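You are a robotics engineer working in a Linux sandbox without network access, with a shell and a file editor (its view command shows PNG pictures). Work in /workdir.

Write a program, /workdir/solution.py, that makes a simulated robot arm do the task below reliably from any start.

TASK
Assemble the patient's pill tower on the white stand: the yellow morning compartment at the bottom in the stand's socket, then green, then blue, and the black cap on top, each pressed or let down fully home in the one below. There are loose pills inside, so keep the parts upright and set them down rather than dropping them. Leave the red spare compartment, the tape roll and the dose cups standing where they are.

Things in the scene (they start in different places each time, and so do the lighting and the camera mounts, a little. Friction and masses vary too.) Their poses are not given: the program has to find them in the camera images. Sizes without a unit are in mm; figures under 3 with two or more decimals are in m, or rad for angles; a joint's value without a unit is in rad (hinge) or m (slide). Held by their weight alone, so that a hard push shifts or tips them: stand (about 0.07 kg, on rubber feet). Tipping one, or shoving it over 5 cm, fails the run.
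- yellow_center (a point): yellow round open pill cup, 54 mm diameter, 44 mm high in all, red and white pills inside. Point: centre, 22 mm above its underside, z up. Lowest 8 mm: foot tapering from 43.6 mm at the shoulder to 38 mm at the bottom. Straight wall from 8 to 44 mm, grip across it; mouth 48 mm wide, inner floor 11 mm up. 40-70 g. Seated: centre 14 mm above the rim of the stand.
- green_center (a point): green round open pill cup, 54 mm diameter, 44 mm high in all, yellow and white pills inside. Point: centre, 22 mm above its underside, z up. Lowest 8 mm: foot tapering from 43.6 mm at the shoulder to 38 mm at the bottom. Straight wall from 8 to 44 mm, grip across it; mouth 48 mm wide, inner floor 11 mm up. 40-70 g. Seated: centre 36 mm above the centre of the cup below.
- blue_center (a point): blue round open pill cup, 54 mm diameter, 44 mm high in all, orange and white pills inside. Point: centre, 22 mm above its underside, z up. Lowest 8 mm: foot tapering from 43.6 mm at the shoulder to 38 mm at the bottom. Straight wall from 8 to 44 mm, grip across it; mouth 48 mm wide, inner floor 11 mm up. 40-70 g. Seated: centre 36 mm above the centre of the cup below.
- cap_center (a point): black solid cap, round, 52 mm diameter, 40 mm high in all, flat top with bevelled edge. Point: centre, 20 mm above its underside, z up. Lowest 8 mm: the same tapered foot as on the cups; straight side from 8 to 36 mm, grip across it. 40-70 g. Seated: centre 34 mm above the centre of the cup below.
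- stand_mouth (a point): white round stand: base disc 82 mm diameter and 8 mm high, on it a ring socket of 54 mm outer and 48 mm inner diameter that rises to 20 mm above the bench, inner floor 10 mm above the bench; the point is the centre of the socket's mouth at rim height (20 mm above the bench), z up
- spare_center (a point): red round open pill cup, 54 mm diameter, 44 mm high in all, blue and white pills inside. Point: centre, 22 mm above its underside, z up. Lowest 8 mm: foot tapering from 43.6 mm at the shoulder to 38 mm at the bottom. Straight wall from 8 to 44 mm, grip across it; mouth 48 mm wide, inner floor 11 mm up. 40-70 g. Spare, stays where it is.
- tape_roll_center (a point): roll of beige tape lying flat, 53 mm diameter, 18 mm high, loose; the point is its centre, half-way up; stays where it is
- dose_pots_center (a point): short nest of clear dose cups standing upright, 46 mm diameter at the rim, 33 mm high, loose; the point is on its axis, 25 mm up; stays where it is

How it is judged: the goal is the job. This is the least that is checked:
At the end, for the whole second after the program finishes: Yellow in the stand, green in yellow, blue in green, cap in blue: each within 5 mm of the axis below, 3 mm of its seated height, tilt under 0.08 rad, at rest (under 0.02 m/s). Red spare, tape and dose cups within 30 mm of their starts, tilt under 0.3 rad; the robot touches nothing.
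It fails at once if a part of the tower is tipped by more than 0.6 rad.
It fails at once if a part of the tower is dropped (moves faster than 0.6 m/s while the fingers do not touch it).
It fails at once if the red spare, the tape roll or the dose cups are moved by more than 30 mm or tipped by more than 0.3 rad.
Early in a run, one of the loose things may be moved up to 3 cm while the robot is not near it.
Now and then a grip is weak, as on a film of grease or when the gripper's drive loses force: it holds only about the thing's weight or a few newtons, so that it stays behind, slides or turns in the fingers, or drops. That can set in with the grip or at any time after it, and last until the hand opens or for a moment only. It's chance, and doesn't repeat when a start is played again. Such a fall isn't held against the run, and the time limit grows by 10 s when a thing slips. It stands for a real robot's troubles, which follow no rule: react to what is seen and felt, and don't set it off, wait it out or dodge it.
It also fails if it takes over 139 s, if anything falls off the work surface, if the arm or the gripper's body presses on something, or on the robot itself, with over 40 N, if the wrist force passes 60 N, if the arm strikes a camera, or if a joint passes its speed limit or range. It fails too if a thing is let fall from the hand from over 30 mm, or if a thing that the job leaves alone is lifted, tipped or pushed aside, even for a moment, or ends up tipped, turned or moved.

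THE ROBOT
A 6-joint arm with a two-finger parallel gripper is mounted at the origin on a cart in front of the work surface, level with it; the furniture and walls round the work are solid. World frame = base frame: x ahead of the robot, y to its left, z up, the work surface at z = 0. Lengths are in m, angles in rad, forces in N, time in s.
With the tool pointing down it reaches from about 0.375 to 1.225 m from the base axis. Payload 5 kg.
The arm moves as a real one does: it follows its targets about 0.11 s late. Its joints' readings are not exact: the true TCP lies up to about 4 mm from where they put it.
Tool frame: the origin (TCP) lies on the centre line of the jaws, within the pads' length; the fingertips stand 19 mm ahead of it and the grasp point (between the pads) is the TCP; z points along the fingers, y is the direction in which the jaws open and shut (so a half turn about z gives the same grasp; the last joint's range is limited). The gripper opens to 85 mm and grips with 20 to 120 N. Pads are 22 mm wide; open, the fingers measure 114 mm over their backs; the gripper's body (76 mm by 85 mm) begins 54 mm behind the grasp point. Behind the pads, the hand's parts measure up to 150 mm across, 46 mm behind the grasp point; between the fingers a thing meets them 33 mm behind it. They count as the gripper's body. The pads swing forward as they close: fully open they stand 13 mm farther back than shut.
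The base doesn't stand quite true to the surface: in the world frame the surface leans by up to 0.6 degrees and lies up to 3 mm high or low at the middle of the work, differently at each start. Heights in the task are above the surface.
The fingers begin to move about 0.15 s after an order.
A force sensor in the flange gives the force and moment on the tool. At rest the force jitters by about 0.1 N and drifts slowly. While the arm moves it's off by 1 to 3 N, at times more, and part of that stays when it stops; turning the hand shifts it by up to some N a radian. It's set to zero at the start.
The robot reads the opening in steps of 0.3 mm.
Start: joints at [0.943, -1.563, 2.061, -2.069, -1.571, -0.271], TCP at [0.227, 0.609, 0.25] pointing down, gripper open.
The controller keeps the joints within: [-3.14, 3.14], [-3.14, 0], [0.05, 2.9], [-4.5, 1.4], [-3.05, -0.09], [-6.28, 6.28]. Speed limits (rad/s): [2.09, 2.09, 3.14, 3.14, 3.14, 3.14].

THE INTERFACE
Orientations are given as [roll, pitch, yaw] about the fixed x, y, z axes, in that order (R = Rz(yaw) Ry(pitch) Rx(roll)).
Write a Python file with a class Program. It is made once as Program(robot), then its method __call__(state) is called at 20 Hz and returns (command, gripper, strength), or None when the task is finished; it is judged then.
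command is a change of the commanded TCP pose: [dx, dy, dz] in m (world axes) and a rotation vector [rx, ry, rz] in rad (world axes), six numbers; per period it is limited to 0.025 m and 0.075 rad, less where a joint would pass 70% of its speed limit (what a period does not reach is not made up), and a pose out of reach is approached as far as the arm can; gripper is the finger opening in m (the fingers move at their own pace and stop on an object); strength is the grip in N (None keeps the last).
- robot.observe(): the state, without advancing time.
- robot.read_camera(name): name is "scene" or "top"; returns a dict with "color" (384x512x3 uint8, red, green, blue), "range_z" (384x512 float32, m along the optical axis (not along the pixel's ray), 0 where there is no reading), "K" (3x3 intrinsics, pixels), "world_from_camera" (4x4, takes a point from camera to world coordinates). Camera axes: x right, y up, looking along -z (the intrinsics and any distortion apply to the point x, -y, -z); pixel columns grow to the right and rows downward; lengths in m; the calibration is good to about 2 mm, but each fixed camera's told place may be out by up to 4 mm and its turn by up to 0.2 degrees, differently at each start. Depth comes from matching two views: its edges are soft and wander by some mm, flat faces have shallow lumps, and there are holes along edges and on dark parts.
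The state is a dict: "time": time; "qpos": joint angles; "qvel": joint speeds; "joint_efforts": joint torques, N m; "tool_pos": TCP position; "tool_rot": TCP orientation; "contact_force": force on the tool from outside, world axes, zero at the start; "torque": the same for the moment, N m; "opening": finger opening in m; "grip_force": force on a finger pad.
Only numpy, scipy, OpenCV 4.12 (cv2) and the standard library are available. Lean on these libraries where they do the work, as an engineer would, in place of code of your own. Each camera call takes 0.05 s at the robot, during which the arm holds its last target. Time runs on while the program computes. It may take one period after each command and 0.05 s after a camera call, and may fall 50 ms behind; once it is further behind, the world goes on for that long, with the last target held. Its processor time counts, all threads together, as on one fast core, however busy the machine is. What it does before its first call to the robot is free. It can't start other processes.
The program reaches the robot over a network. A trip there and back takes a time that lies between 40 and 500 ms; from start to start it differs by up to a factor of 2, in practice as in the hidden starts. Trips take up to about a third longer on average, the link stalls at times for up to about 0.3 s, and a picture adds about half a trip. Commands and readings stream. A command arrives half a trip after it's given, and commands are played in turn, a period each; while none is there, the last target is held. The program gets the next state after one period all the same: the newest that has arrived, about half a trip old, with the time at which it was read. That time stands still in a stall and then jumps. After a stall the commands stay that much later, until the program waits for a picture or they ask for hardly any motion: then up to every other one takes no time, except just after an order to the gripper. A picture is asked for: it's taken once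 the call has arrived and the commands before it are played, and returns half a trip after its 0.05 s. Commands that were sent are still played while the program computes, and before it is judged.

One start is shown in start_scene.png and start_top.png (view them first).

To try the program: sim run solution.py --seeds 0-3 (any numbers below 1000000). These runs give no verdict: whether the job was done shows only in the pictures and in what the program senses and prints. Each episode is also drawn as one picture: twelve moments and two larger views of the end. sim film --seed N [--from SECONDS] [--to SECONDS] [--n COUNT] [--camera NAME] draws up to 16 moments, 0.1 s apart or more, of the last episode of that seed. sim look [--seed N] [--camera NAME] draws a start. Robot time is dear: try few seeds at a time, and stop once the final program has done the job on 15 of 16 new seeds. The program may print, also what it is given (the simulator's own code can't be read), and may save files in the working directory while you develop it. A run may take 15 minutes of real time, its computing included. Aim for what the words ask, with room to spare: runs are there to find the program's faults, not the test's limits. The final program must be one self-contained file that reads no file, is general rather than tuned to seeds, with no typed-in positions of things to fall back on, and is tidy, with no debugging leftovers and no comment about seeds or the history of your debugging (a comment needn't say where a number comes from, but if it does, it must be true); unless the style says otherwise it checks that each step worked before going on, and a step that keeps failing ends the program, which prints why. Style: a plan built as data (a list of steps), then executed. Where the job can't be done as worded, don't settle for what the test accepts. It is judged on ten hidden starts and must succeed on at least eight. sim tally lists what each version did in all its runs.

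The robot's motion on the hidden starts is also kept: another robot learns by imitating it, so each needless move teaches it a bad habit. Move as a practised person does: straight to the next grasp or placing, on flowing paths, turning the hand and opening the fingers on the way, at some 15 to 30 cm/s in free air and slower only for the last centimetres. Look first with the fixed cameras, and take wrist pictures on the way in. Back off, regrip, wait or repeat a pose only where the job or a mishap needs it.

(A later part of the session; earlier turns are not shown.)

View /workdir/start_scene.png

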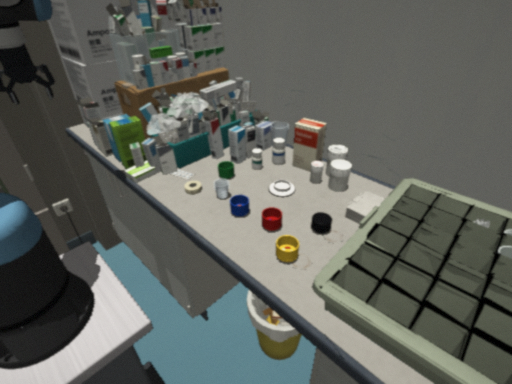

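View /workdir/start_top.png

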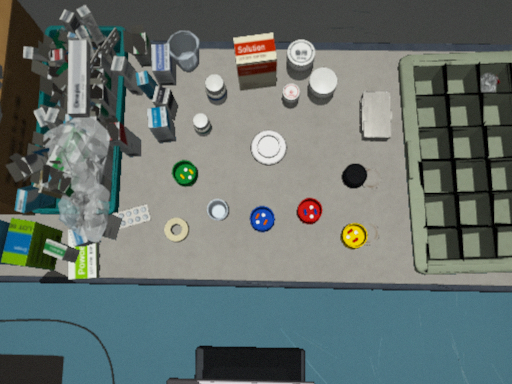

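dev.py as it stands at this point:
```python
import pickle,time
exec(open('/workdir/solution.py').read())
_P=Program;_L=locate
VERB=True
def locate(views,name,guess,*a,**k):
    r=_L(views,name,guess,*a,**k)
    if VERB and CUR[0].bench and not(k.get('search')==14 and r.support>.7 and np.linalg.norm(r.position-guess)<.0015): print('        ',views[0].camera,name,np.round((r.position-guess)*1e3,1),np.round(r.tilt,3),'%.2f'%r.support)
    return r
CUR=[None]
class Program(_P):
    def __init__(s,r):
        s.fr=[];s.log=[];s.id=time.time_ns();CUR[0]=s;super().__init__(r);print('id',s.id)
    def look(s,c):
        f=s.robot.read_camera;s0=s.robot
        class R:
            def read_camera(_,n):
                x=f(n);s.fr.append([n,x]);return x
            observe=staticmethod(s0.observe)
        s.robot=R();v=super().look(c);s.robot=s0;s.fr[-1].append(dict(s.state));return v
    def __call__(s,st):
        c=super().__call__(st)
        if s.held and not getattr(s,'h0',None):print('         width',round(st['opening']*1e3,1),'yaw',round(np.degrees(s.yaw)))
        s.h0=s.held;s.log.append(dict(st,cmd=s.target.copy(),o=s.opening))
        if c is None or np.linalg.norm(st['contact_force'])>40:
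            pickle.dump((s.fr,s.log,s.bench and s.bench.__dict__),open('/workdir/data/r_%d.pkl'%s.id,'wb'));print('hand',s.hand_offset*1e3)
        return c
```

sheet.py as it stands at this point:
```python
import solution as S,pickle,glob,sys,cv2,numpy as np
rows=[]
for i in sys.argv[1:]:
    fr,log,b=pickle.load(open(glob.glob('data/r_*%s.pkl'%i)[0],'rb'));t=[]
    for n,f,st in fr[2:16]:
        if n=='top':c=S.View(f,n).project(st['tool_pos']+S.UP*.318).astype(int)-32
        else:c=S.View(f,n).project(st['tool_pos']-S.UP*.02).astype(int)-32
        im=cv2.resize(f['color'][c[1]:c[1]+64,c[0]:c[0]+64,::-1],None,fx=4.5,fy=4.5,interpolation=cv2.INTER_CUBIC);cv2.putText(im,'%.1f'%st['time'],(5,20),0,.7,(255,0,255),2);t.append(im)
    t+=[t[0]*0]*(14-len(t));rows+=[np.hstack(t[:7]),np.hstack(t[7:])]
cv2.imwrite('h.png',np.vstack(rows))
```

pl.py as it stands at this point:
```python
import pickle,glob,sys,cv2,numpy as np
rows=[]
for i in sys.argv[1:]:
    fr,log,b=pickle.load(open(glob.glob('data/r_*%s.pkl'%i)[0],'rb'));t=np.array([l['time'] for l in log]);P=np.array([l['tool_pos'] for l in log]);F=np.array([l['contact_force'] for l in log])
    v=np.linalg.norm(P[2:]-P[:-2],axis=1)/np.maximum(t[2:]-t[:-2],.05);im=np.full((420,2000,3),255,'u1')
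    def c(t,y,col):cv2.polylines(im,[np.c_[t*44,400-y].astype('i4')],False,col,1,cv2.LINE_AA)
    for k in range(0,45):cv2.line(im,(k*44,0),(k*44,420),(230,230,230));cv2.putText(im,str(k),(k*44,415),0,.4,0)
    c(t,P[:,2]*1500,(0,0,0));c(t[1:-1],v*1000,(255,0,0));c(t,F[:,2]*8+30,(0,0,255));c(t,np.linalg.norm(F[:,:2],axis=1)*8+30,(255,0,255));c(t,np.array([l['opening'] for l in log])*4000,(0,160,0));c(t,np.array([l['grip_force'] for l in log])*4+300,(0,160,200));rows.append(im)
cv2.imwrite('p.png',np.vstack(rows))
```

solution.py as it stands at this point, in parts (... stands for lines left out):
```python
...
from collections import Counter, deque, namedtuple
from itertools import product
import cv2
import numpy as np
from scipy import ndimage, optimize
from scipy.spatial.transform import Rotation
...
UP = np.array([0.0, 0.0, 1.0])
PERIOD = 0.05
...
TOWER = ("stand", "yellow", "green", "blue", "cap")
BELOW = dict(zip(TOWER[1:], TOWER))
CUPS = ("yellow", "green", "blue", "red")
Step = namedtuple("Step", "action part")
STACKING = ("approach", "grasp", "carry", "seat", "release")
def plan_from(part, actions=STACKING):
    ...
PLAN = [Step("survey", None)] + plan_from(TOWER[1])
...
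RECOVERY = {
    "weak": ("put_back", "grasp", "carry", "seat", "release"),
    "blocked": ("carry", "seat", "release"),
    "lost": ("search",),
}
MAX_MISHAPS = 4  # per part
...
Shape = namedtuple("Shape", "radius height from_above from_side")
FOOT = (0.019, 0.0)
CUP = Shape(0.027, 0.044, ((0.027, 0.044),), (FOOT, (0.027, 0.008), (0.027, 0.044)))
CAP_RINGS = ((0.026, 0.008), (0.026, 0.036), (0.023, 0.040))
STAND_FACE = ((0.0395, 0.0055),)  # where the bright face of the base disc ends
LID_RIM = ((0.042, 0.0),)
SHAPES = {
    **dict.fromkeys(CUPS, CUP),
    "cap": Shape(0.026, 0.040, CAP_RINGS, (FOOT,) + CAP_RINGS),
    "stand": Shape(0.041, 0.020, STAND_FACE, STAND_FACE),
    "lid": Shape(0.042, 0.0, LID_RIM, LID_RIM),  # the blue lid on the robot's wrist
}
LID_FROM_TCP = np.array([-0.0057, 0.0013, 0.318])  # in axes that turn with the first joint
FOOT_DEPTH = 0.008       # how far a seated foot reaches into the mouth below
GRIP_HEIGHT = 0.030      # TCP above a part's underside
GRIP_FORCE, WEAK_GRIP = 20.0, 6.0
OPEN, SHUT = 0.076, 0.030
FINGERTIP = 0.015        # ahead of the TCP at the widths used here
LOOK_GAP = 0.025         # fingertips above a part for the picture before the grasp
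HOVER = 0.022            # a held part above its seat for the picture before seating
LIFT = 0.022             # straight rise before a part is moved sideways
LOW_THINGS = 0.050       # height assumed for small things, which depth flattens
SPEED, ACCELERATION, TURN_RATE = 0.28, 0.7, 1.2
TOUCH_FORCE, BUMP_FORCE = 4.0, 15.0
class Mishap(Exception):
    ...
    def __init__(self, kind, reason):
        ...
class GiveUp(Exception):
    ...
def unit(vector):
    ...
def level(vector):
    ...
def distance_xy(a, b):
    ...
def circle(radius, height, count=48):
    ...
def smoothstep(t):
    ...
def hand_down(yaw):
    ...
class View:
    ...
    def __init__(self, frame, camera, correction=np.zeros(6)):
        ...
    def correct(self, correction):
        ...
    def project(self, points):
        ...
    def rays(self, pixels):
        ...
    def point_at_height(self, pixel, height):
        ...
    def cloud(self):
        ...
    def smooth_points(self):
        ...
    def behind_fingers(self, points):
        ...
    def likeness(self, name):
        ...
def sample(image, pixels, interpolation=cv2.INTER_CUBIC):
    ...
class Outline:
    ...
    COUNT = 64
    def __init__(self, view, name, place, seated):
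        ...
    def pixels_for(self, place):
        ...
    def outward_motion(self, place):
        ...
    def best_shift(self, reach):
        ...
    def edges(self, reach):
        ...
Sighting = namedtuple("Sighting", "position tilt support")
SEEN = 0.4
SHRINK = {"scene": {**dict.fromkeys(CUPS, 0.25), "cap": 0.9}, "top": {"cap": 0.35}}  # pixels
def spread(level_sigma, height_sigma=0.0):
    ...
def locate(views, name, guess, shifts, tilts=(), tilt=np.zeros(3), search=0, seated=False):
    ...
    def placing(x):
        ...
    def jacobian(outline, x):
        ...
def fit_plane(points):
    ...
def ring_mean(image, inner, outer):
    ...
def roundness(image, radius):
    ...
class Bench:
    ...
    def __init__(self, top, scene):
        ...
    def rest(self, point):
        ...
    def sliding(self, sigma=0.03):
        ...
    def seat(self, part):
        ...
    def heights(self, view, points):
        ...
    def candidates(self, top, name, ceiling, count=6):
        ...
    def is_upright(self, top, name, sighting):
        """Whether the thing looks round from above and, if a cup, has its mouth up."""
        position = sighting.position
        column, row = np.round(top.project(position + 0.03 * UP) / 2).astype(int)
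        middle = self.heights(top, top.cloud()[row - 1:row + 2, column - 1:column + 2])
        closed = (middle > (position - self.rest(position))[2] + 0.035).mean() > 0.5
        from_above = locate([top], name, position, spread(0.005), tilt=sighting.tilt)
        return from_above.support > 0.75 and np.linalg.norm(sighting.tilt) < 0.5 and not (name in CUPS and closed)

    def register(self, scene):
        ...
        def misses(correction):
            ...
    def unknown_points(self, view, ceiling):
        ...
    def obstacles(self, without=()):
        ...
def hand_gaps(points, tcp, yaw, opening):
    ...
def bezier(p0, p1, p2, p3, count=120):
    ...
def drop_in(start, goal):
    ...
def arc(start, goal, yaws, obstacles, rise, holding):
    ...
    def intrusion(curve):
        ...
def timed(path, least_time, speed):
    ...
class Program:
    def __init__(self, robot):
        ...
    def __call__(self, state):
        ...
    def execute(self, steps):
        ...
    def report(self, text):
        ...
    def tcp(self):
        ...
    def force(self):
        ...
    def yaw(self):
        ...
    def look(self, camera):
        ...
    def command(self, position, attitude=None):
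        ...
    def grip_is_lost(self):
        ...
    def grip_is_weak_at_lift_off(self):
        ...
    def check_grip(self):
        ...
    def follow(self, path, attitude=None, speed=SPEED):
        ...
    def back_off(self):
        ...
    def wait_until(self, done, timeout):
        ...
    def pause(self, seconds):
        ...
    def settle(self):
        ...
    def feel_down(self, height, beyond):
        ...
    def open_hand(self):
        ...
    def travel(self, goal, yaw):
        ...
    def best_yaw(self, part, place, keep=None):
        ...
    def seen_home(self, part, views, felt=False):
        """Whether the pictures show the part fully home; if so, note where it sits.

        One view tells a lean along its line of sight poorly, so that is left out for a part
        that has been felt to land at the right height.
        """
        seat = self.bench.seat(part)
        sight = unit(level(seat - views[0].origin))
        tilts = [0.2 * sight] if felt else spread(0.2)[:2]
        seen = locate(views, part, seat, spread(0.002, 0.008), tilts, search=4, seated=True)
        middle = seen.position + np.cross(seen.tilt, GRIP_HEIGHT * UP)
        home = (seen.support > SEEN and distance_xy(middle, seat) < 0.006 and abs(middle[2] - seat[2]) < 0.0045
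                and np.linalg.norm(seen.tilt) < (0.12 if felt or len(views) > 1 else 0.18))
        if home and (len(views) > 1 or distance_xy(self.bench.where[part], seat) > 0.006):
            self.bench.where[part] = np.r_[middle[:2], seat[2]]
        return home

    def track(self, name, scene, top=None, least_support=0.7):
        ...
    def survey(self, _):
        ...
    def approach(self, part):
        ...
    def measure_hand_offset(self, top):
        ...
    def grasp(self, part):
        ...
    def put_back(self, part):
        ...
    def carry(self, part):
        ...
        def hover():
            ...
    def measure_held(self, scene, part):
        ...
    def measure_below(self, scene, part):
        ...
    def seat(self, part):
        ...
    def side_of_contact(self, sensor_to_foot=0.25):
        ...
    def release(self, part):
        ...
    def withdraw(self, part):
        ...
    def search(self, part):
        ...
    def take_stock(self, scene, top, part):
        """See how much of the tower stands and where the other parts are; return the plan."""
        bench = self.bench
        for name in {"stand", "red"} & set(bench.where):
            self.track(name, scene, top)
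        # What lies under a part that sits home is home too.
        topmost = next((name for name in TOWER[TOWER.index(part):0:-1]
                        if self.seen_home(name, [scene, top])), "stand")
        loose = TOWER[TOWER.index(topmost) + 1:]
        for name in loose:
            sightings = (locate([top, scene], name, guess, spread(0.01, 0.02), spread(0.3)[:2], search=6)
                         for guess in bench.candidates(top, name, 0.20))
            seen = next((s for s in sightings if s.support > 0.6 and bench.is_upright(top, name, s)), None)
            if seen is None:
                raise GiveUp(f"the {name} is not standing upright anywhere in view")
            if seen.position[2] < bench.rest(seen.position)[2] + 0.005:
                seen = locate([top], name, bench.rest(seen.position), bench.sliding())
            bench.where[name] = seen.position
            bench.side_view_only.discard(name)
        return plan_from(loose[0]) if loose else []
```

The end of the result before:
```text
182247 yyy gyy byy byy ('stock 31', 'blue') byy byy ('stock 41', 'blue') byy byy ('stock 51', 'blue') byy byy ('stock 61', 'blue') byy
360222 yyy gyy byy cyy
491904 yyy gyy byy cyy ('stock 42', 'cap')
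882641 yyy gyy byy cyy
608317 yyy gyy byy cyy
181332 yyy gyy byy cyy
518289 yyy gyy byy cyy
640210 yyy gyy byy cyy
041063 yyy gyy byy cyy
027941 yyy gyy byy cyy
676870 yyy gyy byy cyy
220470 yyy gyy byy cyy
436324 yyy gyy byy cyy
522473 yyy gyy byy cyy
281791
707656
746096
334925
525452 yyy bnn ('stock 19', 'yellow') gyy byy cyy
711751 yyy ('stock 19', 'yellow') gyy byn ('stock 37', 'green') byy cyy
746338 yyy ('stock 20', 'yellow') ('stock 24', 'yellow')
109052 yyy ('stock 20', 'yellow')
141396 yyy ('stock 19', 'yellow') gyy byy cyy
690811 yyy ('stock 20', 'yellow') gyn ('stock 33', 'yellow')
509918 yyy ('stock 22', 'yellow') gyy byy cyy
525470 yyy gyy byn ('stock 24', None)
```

```bash
cd /workdir; cat > o3.py <<'E'
import solution as S,pickle,glob,numpy as np,copy
np.set_printoptions(precision=3,suppress=True)
L=S.locate
def loc(v,n,g,*a,**k):
    r=L(v,n,g,*a,**k);print('  ',len(v),n,(r.position-g)*1e3,r.tilt,r.support);return r
S.locate=loc
for k,t in(('525470',24),('711751',37)):
    fr,log,b=pickle.load(open(glob.glob('data/r_*%s.pkl'%k)[0],'rb'));B=S.Bench.__new__(S.Bench);B.__dict__=b;p=S.Program.__new__(S.Program);p.bench=B
    i=[i for i,x in enumerate(fr) if x[0]=='top' and int(x[2]['time'])==t][0];top=S.View(fr[i][1],'top');sc=S.View(fr[i-1][1],'scene',b['scene_correction']);sc.row_bias=b['row_bias']
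    print(k,p.seen_home('blue',[sc,top]),p.seen_home('green',[sc,top]))
    for g in B.candidates(top,'blue',.2):
        s=loc([top,sc],'blue',g,S.spread(.01,.02),S.spread(.3)[:2],search=6)
        if s.support>.6:print(s.position,B.is_upright(top,'blue',s))
E
python3 o3.py
```

```text
   2 blue [4.852 3.542 0.074] [ 0.09  -0.096  0.   ] 0.9453125
   2 green [ 6.16   3.71  -0.091] [ 0.116 -0.138  0.   ] 0.5
525470 False False
   2 blue [  8.752   7.912 -13.285] [ 0.201 -0.261  0.   ] 0.3125
   2 blue [1.561 5.752 5.353] [ 0.086 -0.097  0.   ] 0.9453125
   1 blue [ 0.017 -0.012  0.252] [ 0.086 -0.097  0.   ] 0.9375
[ 0.636 -0.048  0.083] True
   2 blue [8.39  4.545 5.232] [ 0.127 -0.278  0.   ] 0.875
   2 green [-0.944 -3.565  0.637] [-0.057 -0.074  0.   ] 0.5625
711751 False True
   2 blue [-1.89  -4.816 -4.701] [ 0.005 -0.062  0.   ] 0.25
   2 blue [ 4.877  6.9   11.014] [ 0.186 -0.332  0.   ] 0.8984375
   1 blue [3.765 6.353 2.142] [ 0.186 -0.332  0.   ] 0.75
[ 0.668 -0.045  0.09 ] False
```

```bash
cd /workdir; cat ed.py - > e7.py <<'E'
rep("(0.12 if felt or len(views) > 1 else 0.18))","(0.12 if felt else 0.18))")
rep("from_above.support > 0.75 and","from_above.support > 0.7 and")
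between("        # What lies under a part","        for name in loose:",'''        # What lies under a part that sits home is home too; the lower parts have landed before.
        level_reached = TOWER.index(part)
        if not self.seen_home(part, [scene, top]):
            level_reached -= 1
            while level_reached and not self.seen_home(TOWER[level_reached], [scene], felt=True):
                level_reached -= 1
        loose = TOWER[level_reached + 1:]
''')
s=s.replace("level_reached","stacked")
save()
E
python3 e7.py; python3 -m pyflakes solution.py 2>&1 | head -3; awk 'length>115' solution.py; sim run solution.py --seeds 103;  sim run solution.py --seeds 200-207
```

```text
        peaks = np.argwhere((score == ndimage.maximum_filter(score, int(2 * radius))) & (score > 0.5 * score.max()))
seed 103: ran (30.84 s, 0.17 s of it while the program computed)
  peaks (forces smoothed over 0.04 s; joint_speed as a share of its limit): {'wrist_N': 16.71, 'joint_speed': 0.31}
  printed:
      4.3 s  the cap has moved by 27 mm
      8.7 s  the yellow landed +0.5 mm from the expected height
     15.3 s  the green landed +0.2 mm from the expected height
     22.0 s  the blue landed +0.8 mm from the expected height
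     28.2 s  the cap landed +0.6 mm from the expected height
     29.5 s  the tower is complete
seed 103 drawn, picture: /workdir/pics/film_51_103.png
1 run
seed 200: ran (33.85 s, 0.23 s of it while the program computed)
  peaks (forces smoothed over 0.04 s; joint_speed as a share of its limit): {'wrist_N': 19.07, 'joint_speed': 0.32}
  printed:
      4.4 s  the green has moved by 29 mm
      8.9 s  the yellow landed +0.6 mm from the expected height
     16.9 s  the green landed -0.4 mm from the expected height
     23.7 s  the blue landed +0.5 mm from the expected height
     30.8 s  the cap landed +0.5 mm from the expected height
     32.5 s  the tower is complete
seed 201: ran (39.37 s, 0.19 s of it while the program computed)
  peaks (forces smoothed over 0.04 s; joint_speed as a share of its limit): {'wrist_N': 17.05, 'joint_speed': 0.43}
  printed:
      8.2 s  the yellow landed +0.3 mm from the expected height
     10.7 s  the green has moved by 20 mm
     13.9 s  the yellow has moved by 5 mm
     15.5 s  the green landed -0.0 mm from the expected height
     27.2 s  the green has moved by 5 mm
     28.8 s  the blue landed -0.1 mm from the expected height
     34.9 s  seat cap: it stopped 8.2 mm short of home
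     35.4 s  the cap has slid 5 mm and turned 0.07 rad in the fingers
     36.6 s  the cap landed +2.8 mm from the expected height
     38.0 s  the tower is complete
seed 202: ran (32.69 s, 0.23 s of it while the program computed)
  peaks (forces smoothed over 0.04 s; joint_speed as a share of its limit): {'wrist_N': 19.13, 'joint_speed': 0.31}
  printed:
      3.9 s  the cap has moved by 28 mm
      8.3 s  the yellow landed +0.3 mm from the expected height
     15.3 s  the green landed +0.7 mm from the expected height
     22.8 s  the blue landed +0.0 mm from the expected height
     30.0 s  the cap landed -0.1 mm from the expected height
     31.4 s  the tower is complete
seed 203: ran (33.34 s, 0.18 s of it while the program computed)
  peaks (forces smoothed over 0.04 s; joint_speed as a share of its limit): {'wrist_N': 15.72, 'joint_speed': 0.28}
  printed:
      3.5 s  the yellow has moved by 20 mm
      8.3 s  the yellow landed +0.4 mm from the expected height
     16.2 s  the green landed +0.5 mm from the expected height
     23.7 s  the blue landed -0.9 mm from the expected height
     30.7 s  the cap landed +0.3 mm from the expected height
     32.0 s  the tower is complete
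seed 204: ran (34.34 s, 0.21 s of it while the program computed)
  peaks (forces smoothed over 0.04 s; joint_speed as a share of its limit): {'wrist_N': 16.37, 'joint_speed': 0.32}
  printed:
      9.3 s  the yellow landed +0.1 mm from the expected height
     17.0 s  the green landed +0.3 mm from the expected height
     24.5 s  the blue landed -0.0 mm from the expected height
     31.4 s  the cap landed +0.2 mm from the expected height
     33.0 s  the tower is complete
seed 205: ran (33.43 s, 0.16 s of it while the program computed)
  peaks (forces smoothed over 0.04 s; joint_speed as a share of its limit): {'wrist_N': 17.47, 'joint_speed': 0.32}
  printed:
      4.4 s  the cap has moved by 27 mm
      8.9 s  the yellow landed +0.8 mm from the expected height
     16.6 s  the green landed +0.6 mm from the expected height
     23.5 s  the blue landed +0.6 mm from the expected height
     30.7 s  the cap landed +0.6 mm from the expected height
     32.1 s  the tower is complete
seed 206: ran (30.96 s, 0.17 s of it while the program computed)
  peaks (forces smoothed over 0.04 s; joint_speed as a share of its limit): {'wrist_N': 17.13, 'joint_speed': 0.28}
  printed:
      3.7 s  the stand has moved by 19 mm
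      7.9 s  the yellow landed +0.5 mm from the expected height
     14.7 s  the green landed +0.2 mm from the expected height
     20.9 s  the blue landed +0.7 mm from the expected height
     28.2 s  the cap landed -0.1 mm from the expected height
     29.6 s  the tower is complete
seed 207: ran (34.03 s, 0.23 s of it while the program computed)
  peaks (forces smoothed over 0.04 s; joint_speed as a share of its limit): {'wrist_N': 20.87, 'joint_speed': 0.31}
  printed:
      7.2 s  the stand has moved by 16 mm
      9.7 s  the yellow landed +0.7 mm from the expected height
     17.0 s  the green landed +0.8 mm from the expected height
     23.6 s  the blue landed +0.4 mm from the expected height
     31.2 s  the cap landed +0.8 mm from the expected height
     32.7 s  the tower is complete
seed 200 drawn, picture: /workdir/pics/film_59_200.png
seed 201 drawn, picture: /workdir/pics/film_59_201.png
seed 202 drawn, picture: /workdir/pics/film_59_202.png
seed 203 drawn, picture: /workdir/pics/film_59_203.png
seed 204 drawn, picture: /workdir/pics/film_59_204.png
seed 205 drawn, picture: /workdir/pics/film_59_205.png
seed 206 drawn, picture: /workdir/pics/film_59_206.png
seed 207 drawn, picture: /workdir/pics/film_59_207.png
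8 run
```

```bash
cd /workdir; sim run dev.py --seeds 201; f=$(ls data/r_* | tail -1); f=${f%.pkl}; python3 sheet.py ${f: -7}; python3 pl.py ${f: -7}; echo $f
```

View /workdir/pics/film_59_201.png

View /workdir/p.png

View /workdir/h.png

```text
seed 201: ran (39.28 s, 0.17 s of it while the program computed)
  peaks (forces smoothed over 0.04 s; joint_speed as a share of its limit): {'wrist_N': 17.31, 'joint_speed': 0.43}
  printed:
    id 1799222828644230312
             top lid [ 2.  -1.5  0. ] [0. 0. 0.] 0.84
             scene green [ 1.1 -1.6 -0. ] [0. 0. 0.] 1.00
             scene blue [ 1.1 -1.4 -0. ] [0. 0. 0.] 1.00
             scene red [-1.   1.4  0. ] [0. 0. 0.] 0.95
             scene stand [-2.6  3.1  0. ] [0. 0. 0.] 1.00
             width 54.1 yaw 39
             scene yellow [-4.9  1.9 -2.8] [-0.055  0.068 -0.   ] 0.78
             scene yellow [-3.   3.3 -3.3] [0. 0. 0.] 0.78
             scene stand [-2.5  2.7 -0. ] [0. 0. 0.] 0.92
      8.3 s  the yellow landed +0.3 mm from the expected height
             scene yellow [-0.2  1.  -3.2] [0.013 0.01  0.   ] 1.00
             scene green [-18.9   5.3  -0.1] [0. 0. 0.] 1.00
     10.7 s  the green has moved by 20 mm
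             scene blue [ 1.  -1.3 -0. ] [0. 0. 0.] 1.00
             scene red [-1.3  0.8 -0. ] [0. 0. 0.] 0.98
             width 53.0 yaw 39
             scene green [-2.2  1.9 -2.8] [-0.011  0.014 -0.   ] 0.80
             scene green [-1.9  2.  -2.7] [0. 0. 0.] 0.80
             scene yellow [-4.6 -2.8 -0. ] [0. 0. 0.] 0.83
     13.9 s  the yellow has moved by 5 mm
     15.5 s  the green landed +0.1 mm from the expected height
             scene green [ 0.2  0.4 -2.9] [0.014 0.011 0.   ] 1.00
             scene red [-1.4  0.8 -0. ] [0. 0. 0.] 0.97
             width 53.0 yaw -41
             scene blue [-1.6 -0.6 -1.6] [-0.035  0.043 -0.   ] 1.00
             scene blue [-0.5  0.4 -1.9] [0. 0. 0.] 0.98
             scene green [-4.3 -3.5 -0. ] [0. 0. 0.] 0.88
     27.2 s  the green has moved by 6 mm
     28.7 s  the blue landed +0.8 mm from the expected height
             scene blue [ 0.1  1.  -1.1] [0.013 0.011 0.   ] 1.00
             scene red [-1.7  0.5 -0. ] [0. 0. 0.] 1.00
             width 51.4 yaw 39
             scene cap [-3.1 -2.1 -3.1] [-0.079  0.096 -0.   ] 0.81
             scene cap [-0.5  0.2 -3.7] [0. 0. 0.] 0.73
             scene blue [-2.2 -1.3 -0. ] [0. 0. 0.] 0.84
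     34.8 s  seat cap: it stopped 7.7 mm short of home
             scene cap [-1.5 -1.6 -4.5] [-0.045  0.055 -0.   ] 0.81
     35.4 s  the cap has slid 5 mm and turned 0.07 rad in the fingers
             scene blue [-1.9 -1.4 -0. ] [0. 0. 0.] 0.83
     36.5 s  the cap landed +2.9 mm from the expected height
             scene cap [ 1.1 -1.1  0.6] [-0.066 -0.054  0.   ] 1.00
             scene cap [ 0.7 -0.6  0.6] [-0.036 -0.029  0.   ] 0.88
     38.0 s  the tower is complete
    hand [-7.28588398e-01  1.80729941e+00 -5.30445351e-16]
seed 201 drawn, picture: /workdir/pics/film_60_201.png
1 run
data/r_1799222828644230312
```

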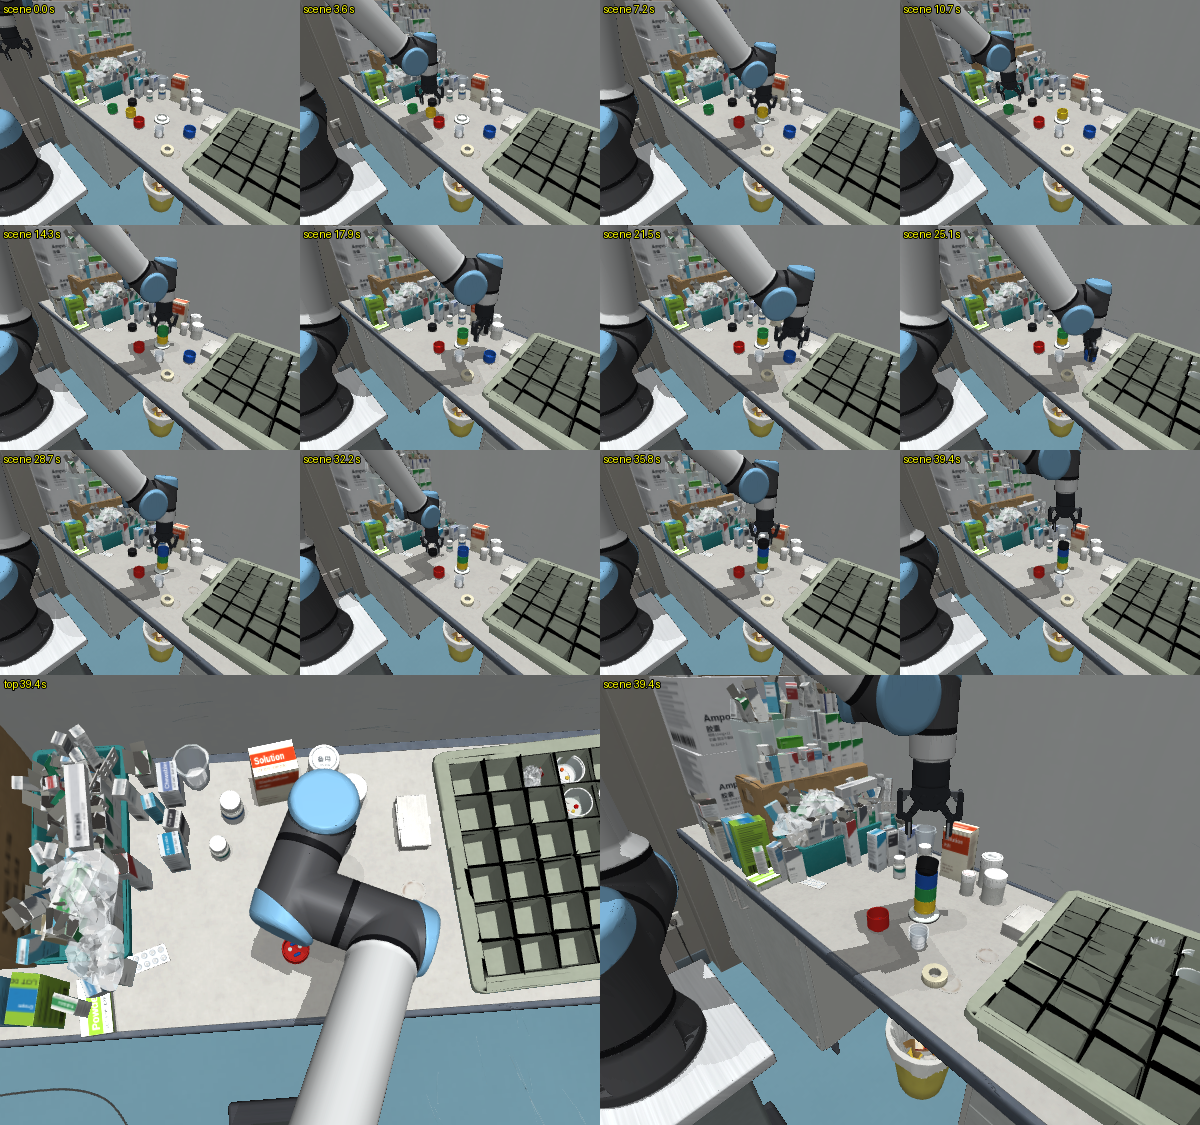

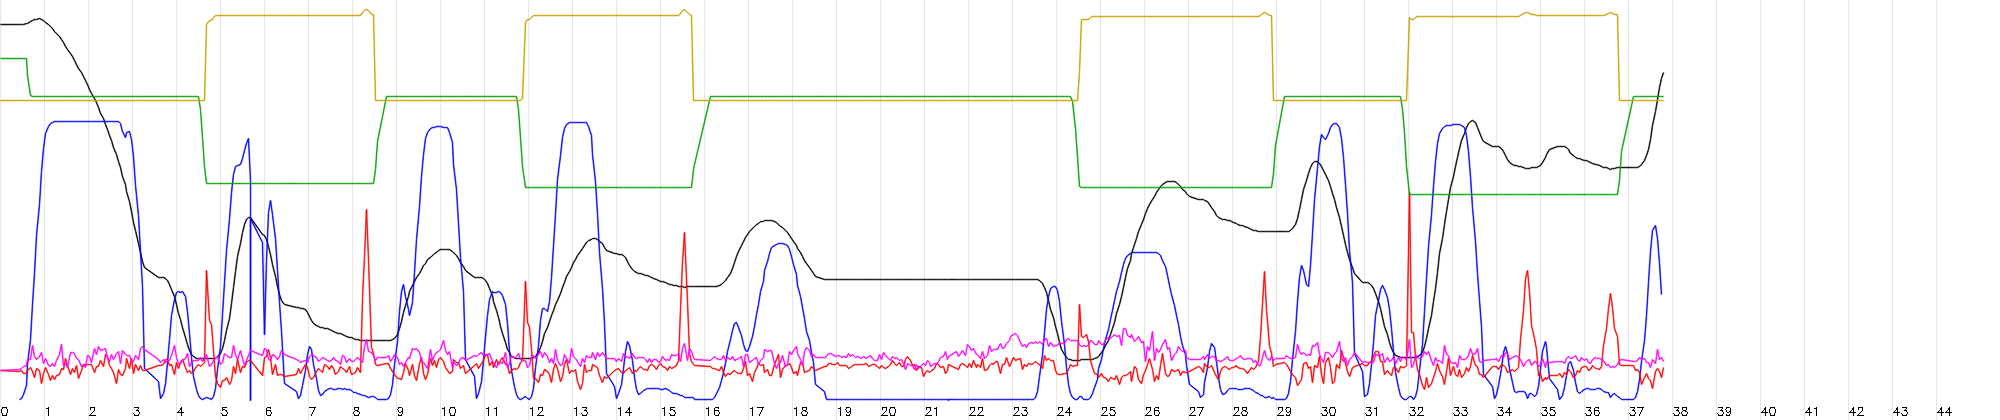

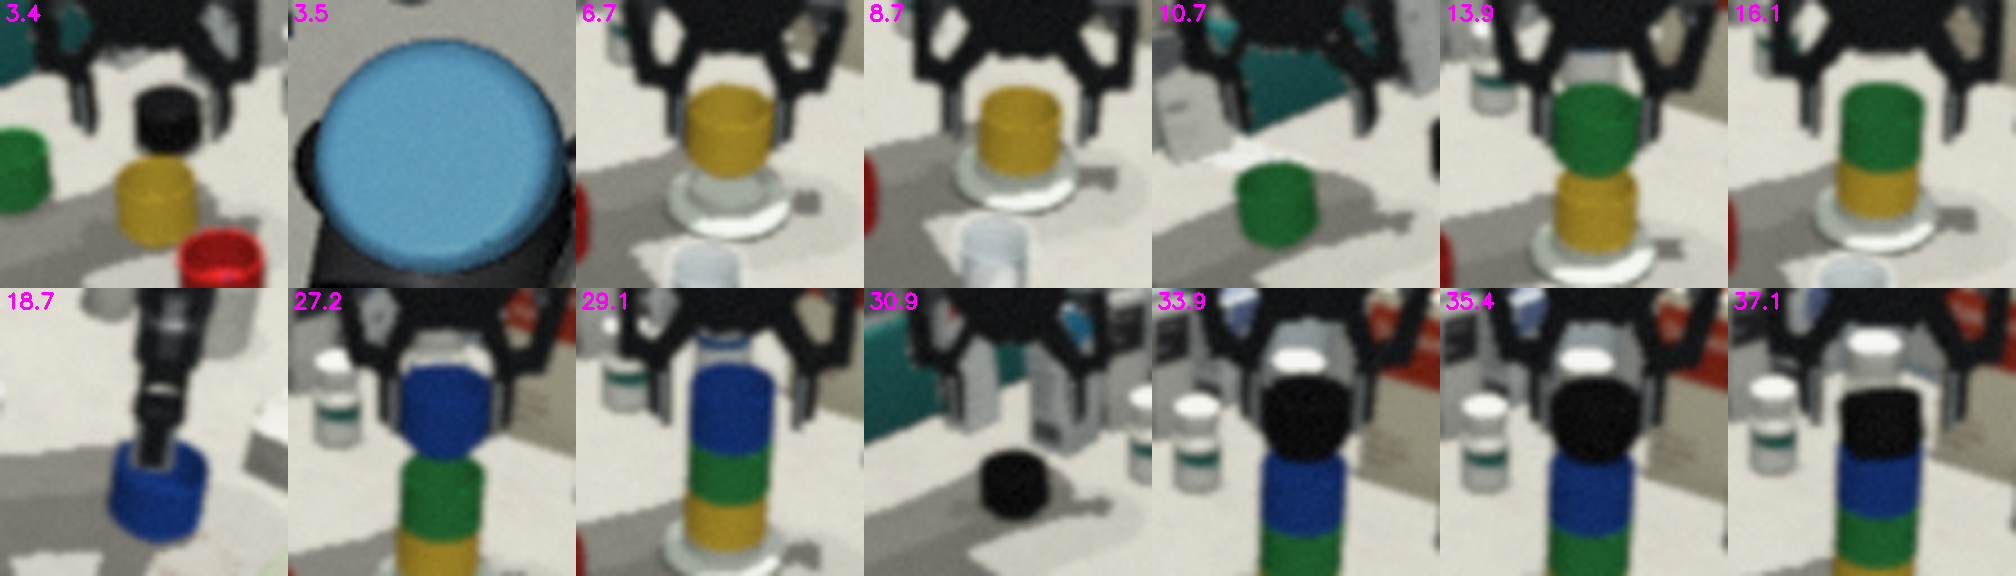

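```bash
cd /workdir; cat > o4.py <<'E'
import solution as S,pickle,glob,numpy as np,cv2
np.set_printoptions(precision=1,suppress=True,linewidth=200)
L=S.locate
def loc(v,n,g,*a,**k):
    r=L(v,n,g,*a,**k);print('  ',v[0].camera,n,g*1e3,(r.position-g)*1e3,r.support);return r
T=[]
for k in('230312','491904','027941'):
    fr,log,b=pickle.load(open(glob.glob('data/r_*%s.pkl'%k)[0],'rb'));S.locate=loc if k=='230312' else L
    top=S.View(fr[0][1],'top');B=S.Bench(top,S.View(fr[1][1],'scene'));print(B.scene_correction*1e3,B.row_bias,B.plane*1e3,B.depth_planes)
    im=np.full((800,700,3),255,'u1');px=lambda p:(int(350-p[1]*1000),int(1000-p[0]*1000))
    for p in B.clutter:cv2.circle(im,px(p),2,(0,0,255) if p[2]>.053 else (0,0,0),-1)
    for n,p in B.where.items():cv2.circle(im,px(p),int(S.SHAPES[n].radius*1000),(0,150,0),1)
    for c,f,st in fr[2:]:
        if c=='scene' and st['opening']>.07 and st['tool_pos'][2]<.1 and S.distance_xy(st['tool_pos'],B.where['stand'])>.04:
            low=B.unknown_points(S.View(f,c,B.scene_correction),.04)
            for p in low[S.distance_xy(low,st['tool_pos'])<.14]:cv2.circle(im,px(p),1,(255,100,0),-1)
    T.append(im[100:650])
cv2.imwrite('h.png',np.hstack(T))
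E
python3 o4.py
```

View /workdir/h.png

```text
   top stand [738.4 246.5  -0.5] [11.7  8.6  0.1] 0.125
   top stand [618.9 -79.5  -2.7] [-2.3 -0.5 -0. ] 1.0
   top yellow [523.4  55.9  -2.5] [-0.2  1.   0. ] 1.0
   top green [480.6 157.9  -2.3] [-2.1 -0.5 -0. ] 1.0
   top blue [ 613.4 -250.7   -3.5] [-11.8   7.   -0. ] 0.75
   top cap [600.2 136.6  -1.8] [2.1 0.8 0. ] 1.0
   top red [498.1 -38.1  -3.1] [-1.7  2.1  0. ] 1.0
   scene stand [616.6 -80.   -2.7] [ 0.2 -3.2 -0. ] 0.8947368421052632
   scene yellow [523.2  56.9  -2.5] [ 2.3 -0.   0. ] 0.9375
   scene green [478.4 157.4  -2.3] [1.5 0.1 0. ] 1.0
   scene blue [ 601.6 -243.7   -3.5] [ 9.7 -8.3  0. ] 0.984375
   scene cap [602.3 137.4  -1.7] [-0.2 -2.8 -0. ] 0.859375
   scene red [496.3 -36.   -3.1] [ 1.7 -0.4  0. ] 0.953125
[ 11.   13.8 -17.9   7.4   1.8  -0.9] {'stand': np.float64(0.8913174338174201), 'yellow': np.float64(0.0696909765863154), 'green': np.float64(0.1015254069950231), 'blue': np.float64(-0.14755478935327915), 'cap': np.float64(0.9982571474096176), 'red': np.float64(-0.12173728001243944)} [ 5.2  4.6 -5.5] {'top': array([ 0.,  0., -0.]), 'scene': array([ 0.,  0., -0.])}
[ 3.2  2.1 -2.2 -1.5 -0.7  0.2] {'stand': np.float64(0.4179587025492708), 'yellow': np.float64(-0.046738513082942745), 'green': np.float64(-0.006305440685650865), 'blue': np.float64(0.035793214336479195), 'cap': np.float64(0.8439616301006083), 'red': np.float64(-0.07279731428644709)} [-0.2  6.   3.5] {'top': array([0., 0., 0.]), 'scene': array([-0.,  0.,  0.])}
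[-3.3 -0.4 -0.9 -0.2  0.8 -0.9] {'stand': np.float64(0.3617891492798435), 'yellow': np.float64(-0.0005721575437576121), 'green': np.float64(0.11887652053789566), 'blue': np.float64(-0.06840086719486749), 'cap': np.float64(0.6681403898273857), 'red': np.float64(-0.12162445061215976)} [-0.6 -2.6  0.1] {'top': array([-0., -0., -0.]), 'scene': array([ 0., -0., -0.])}
```

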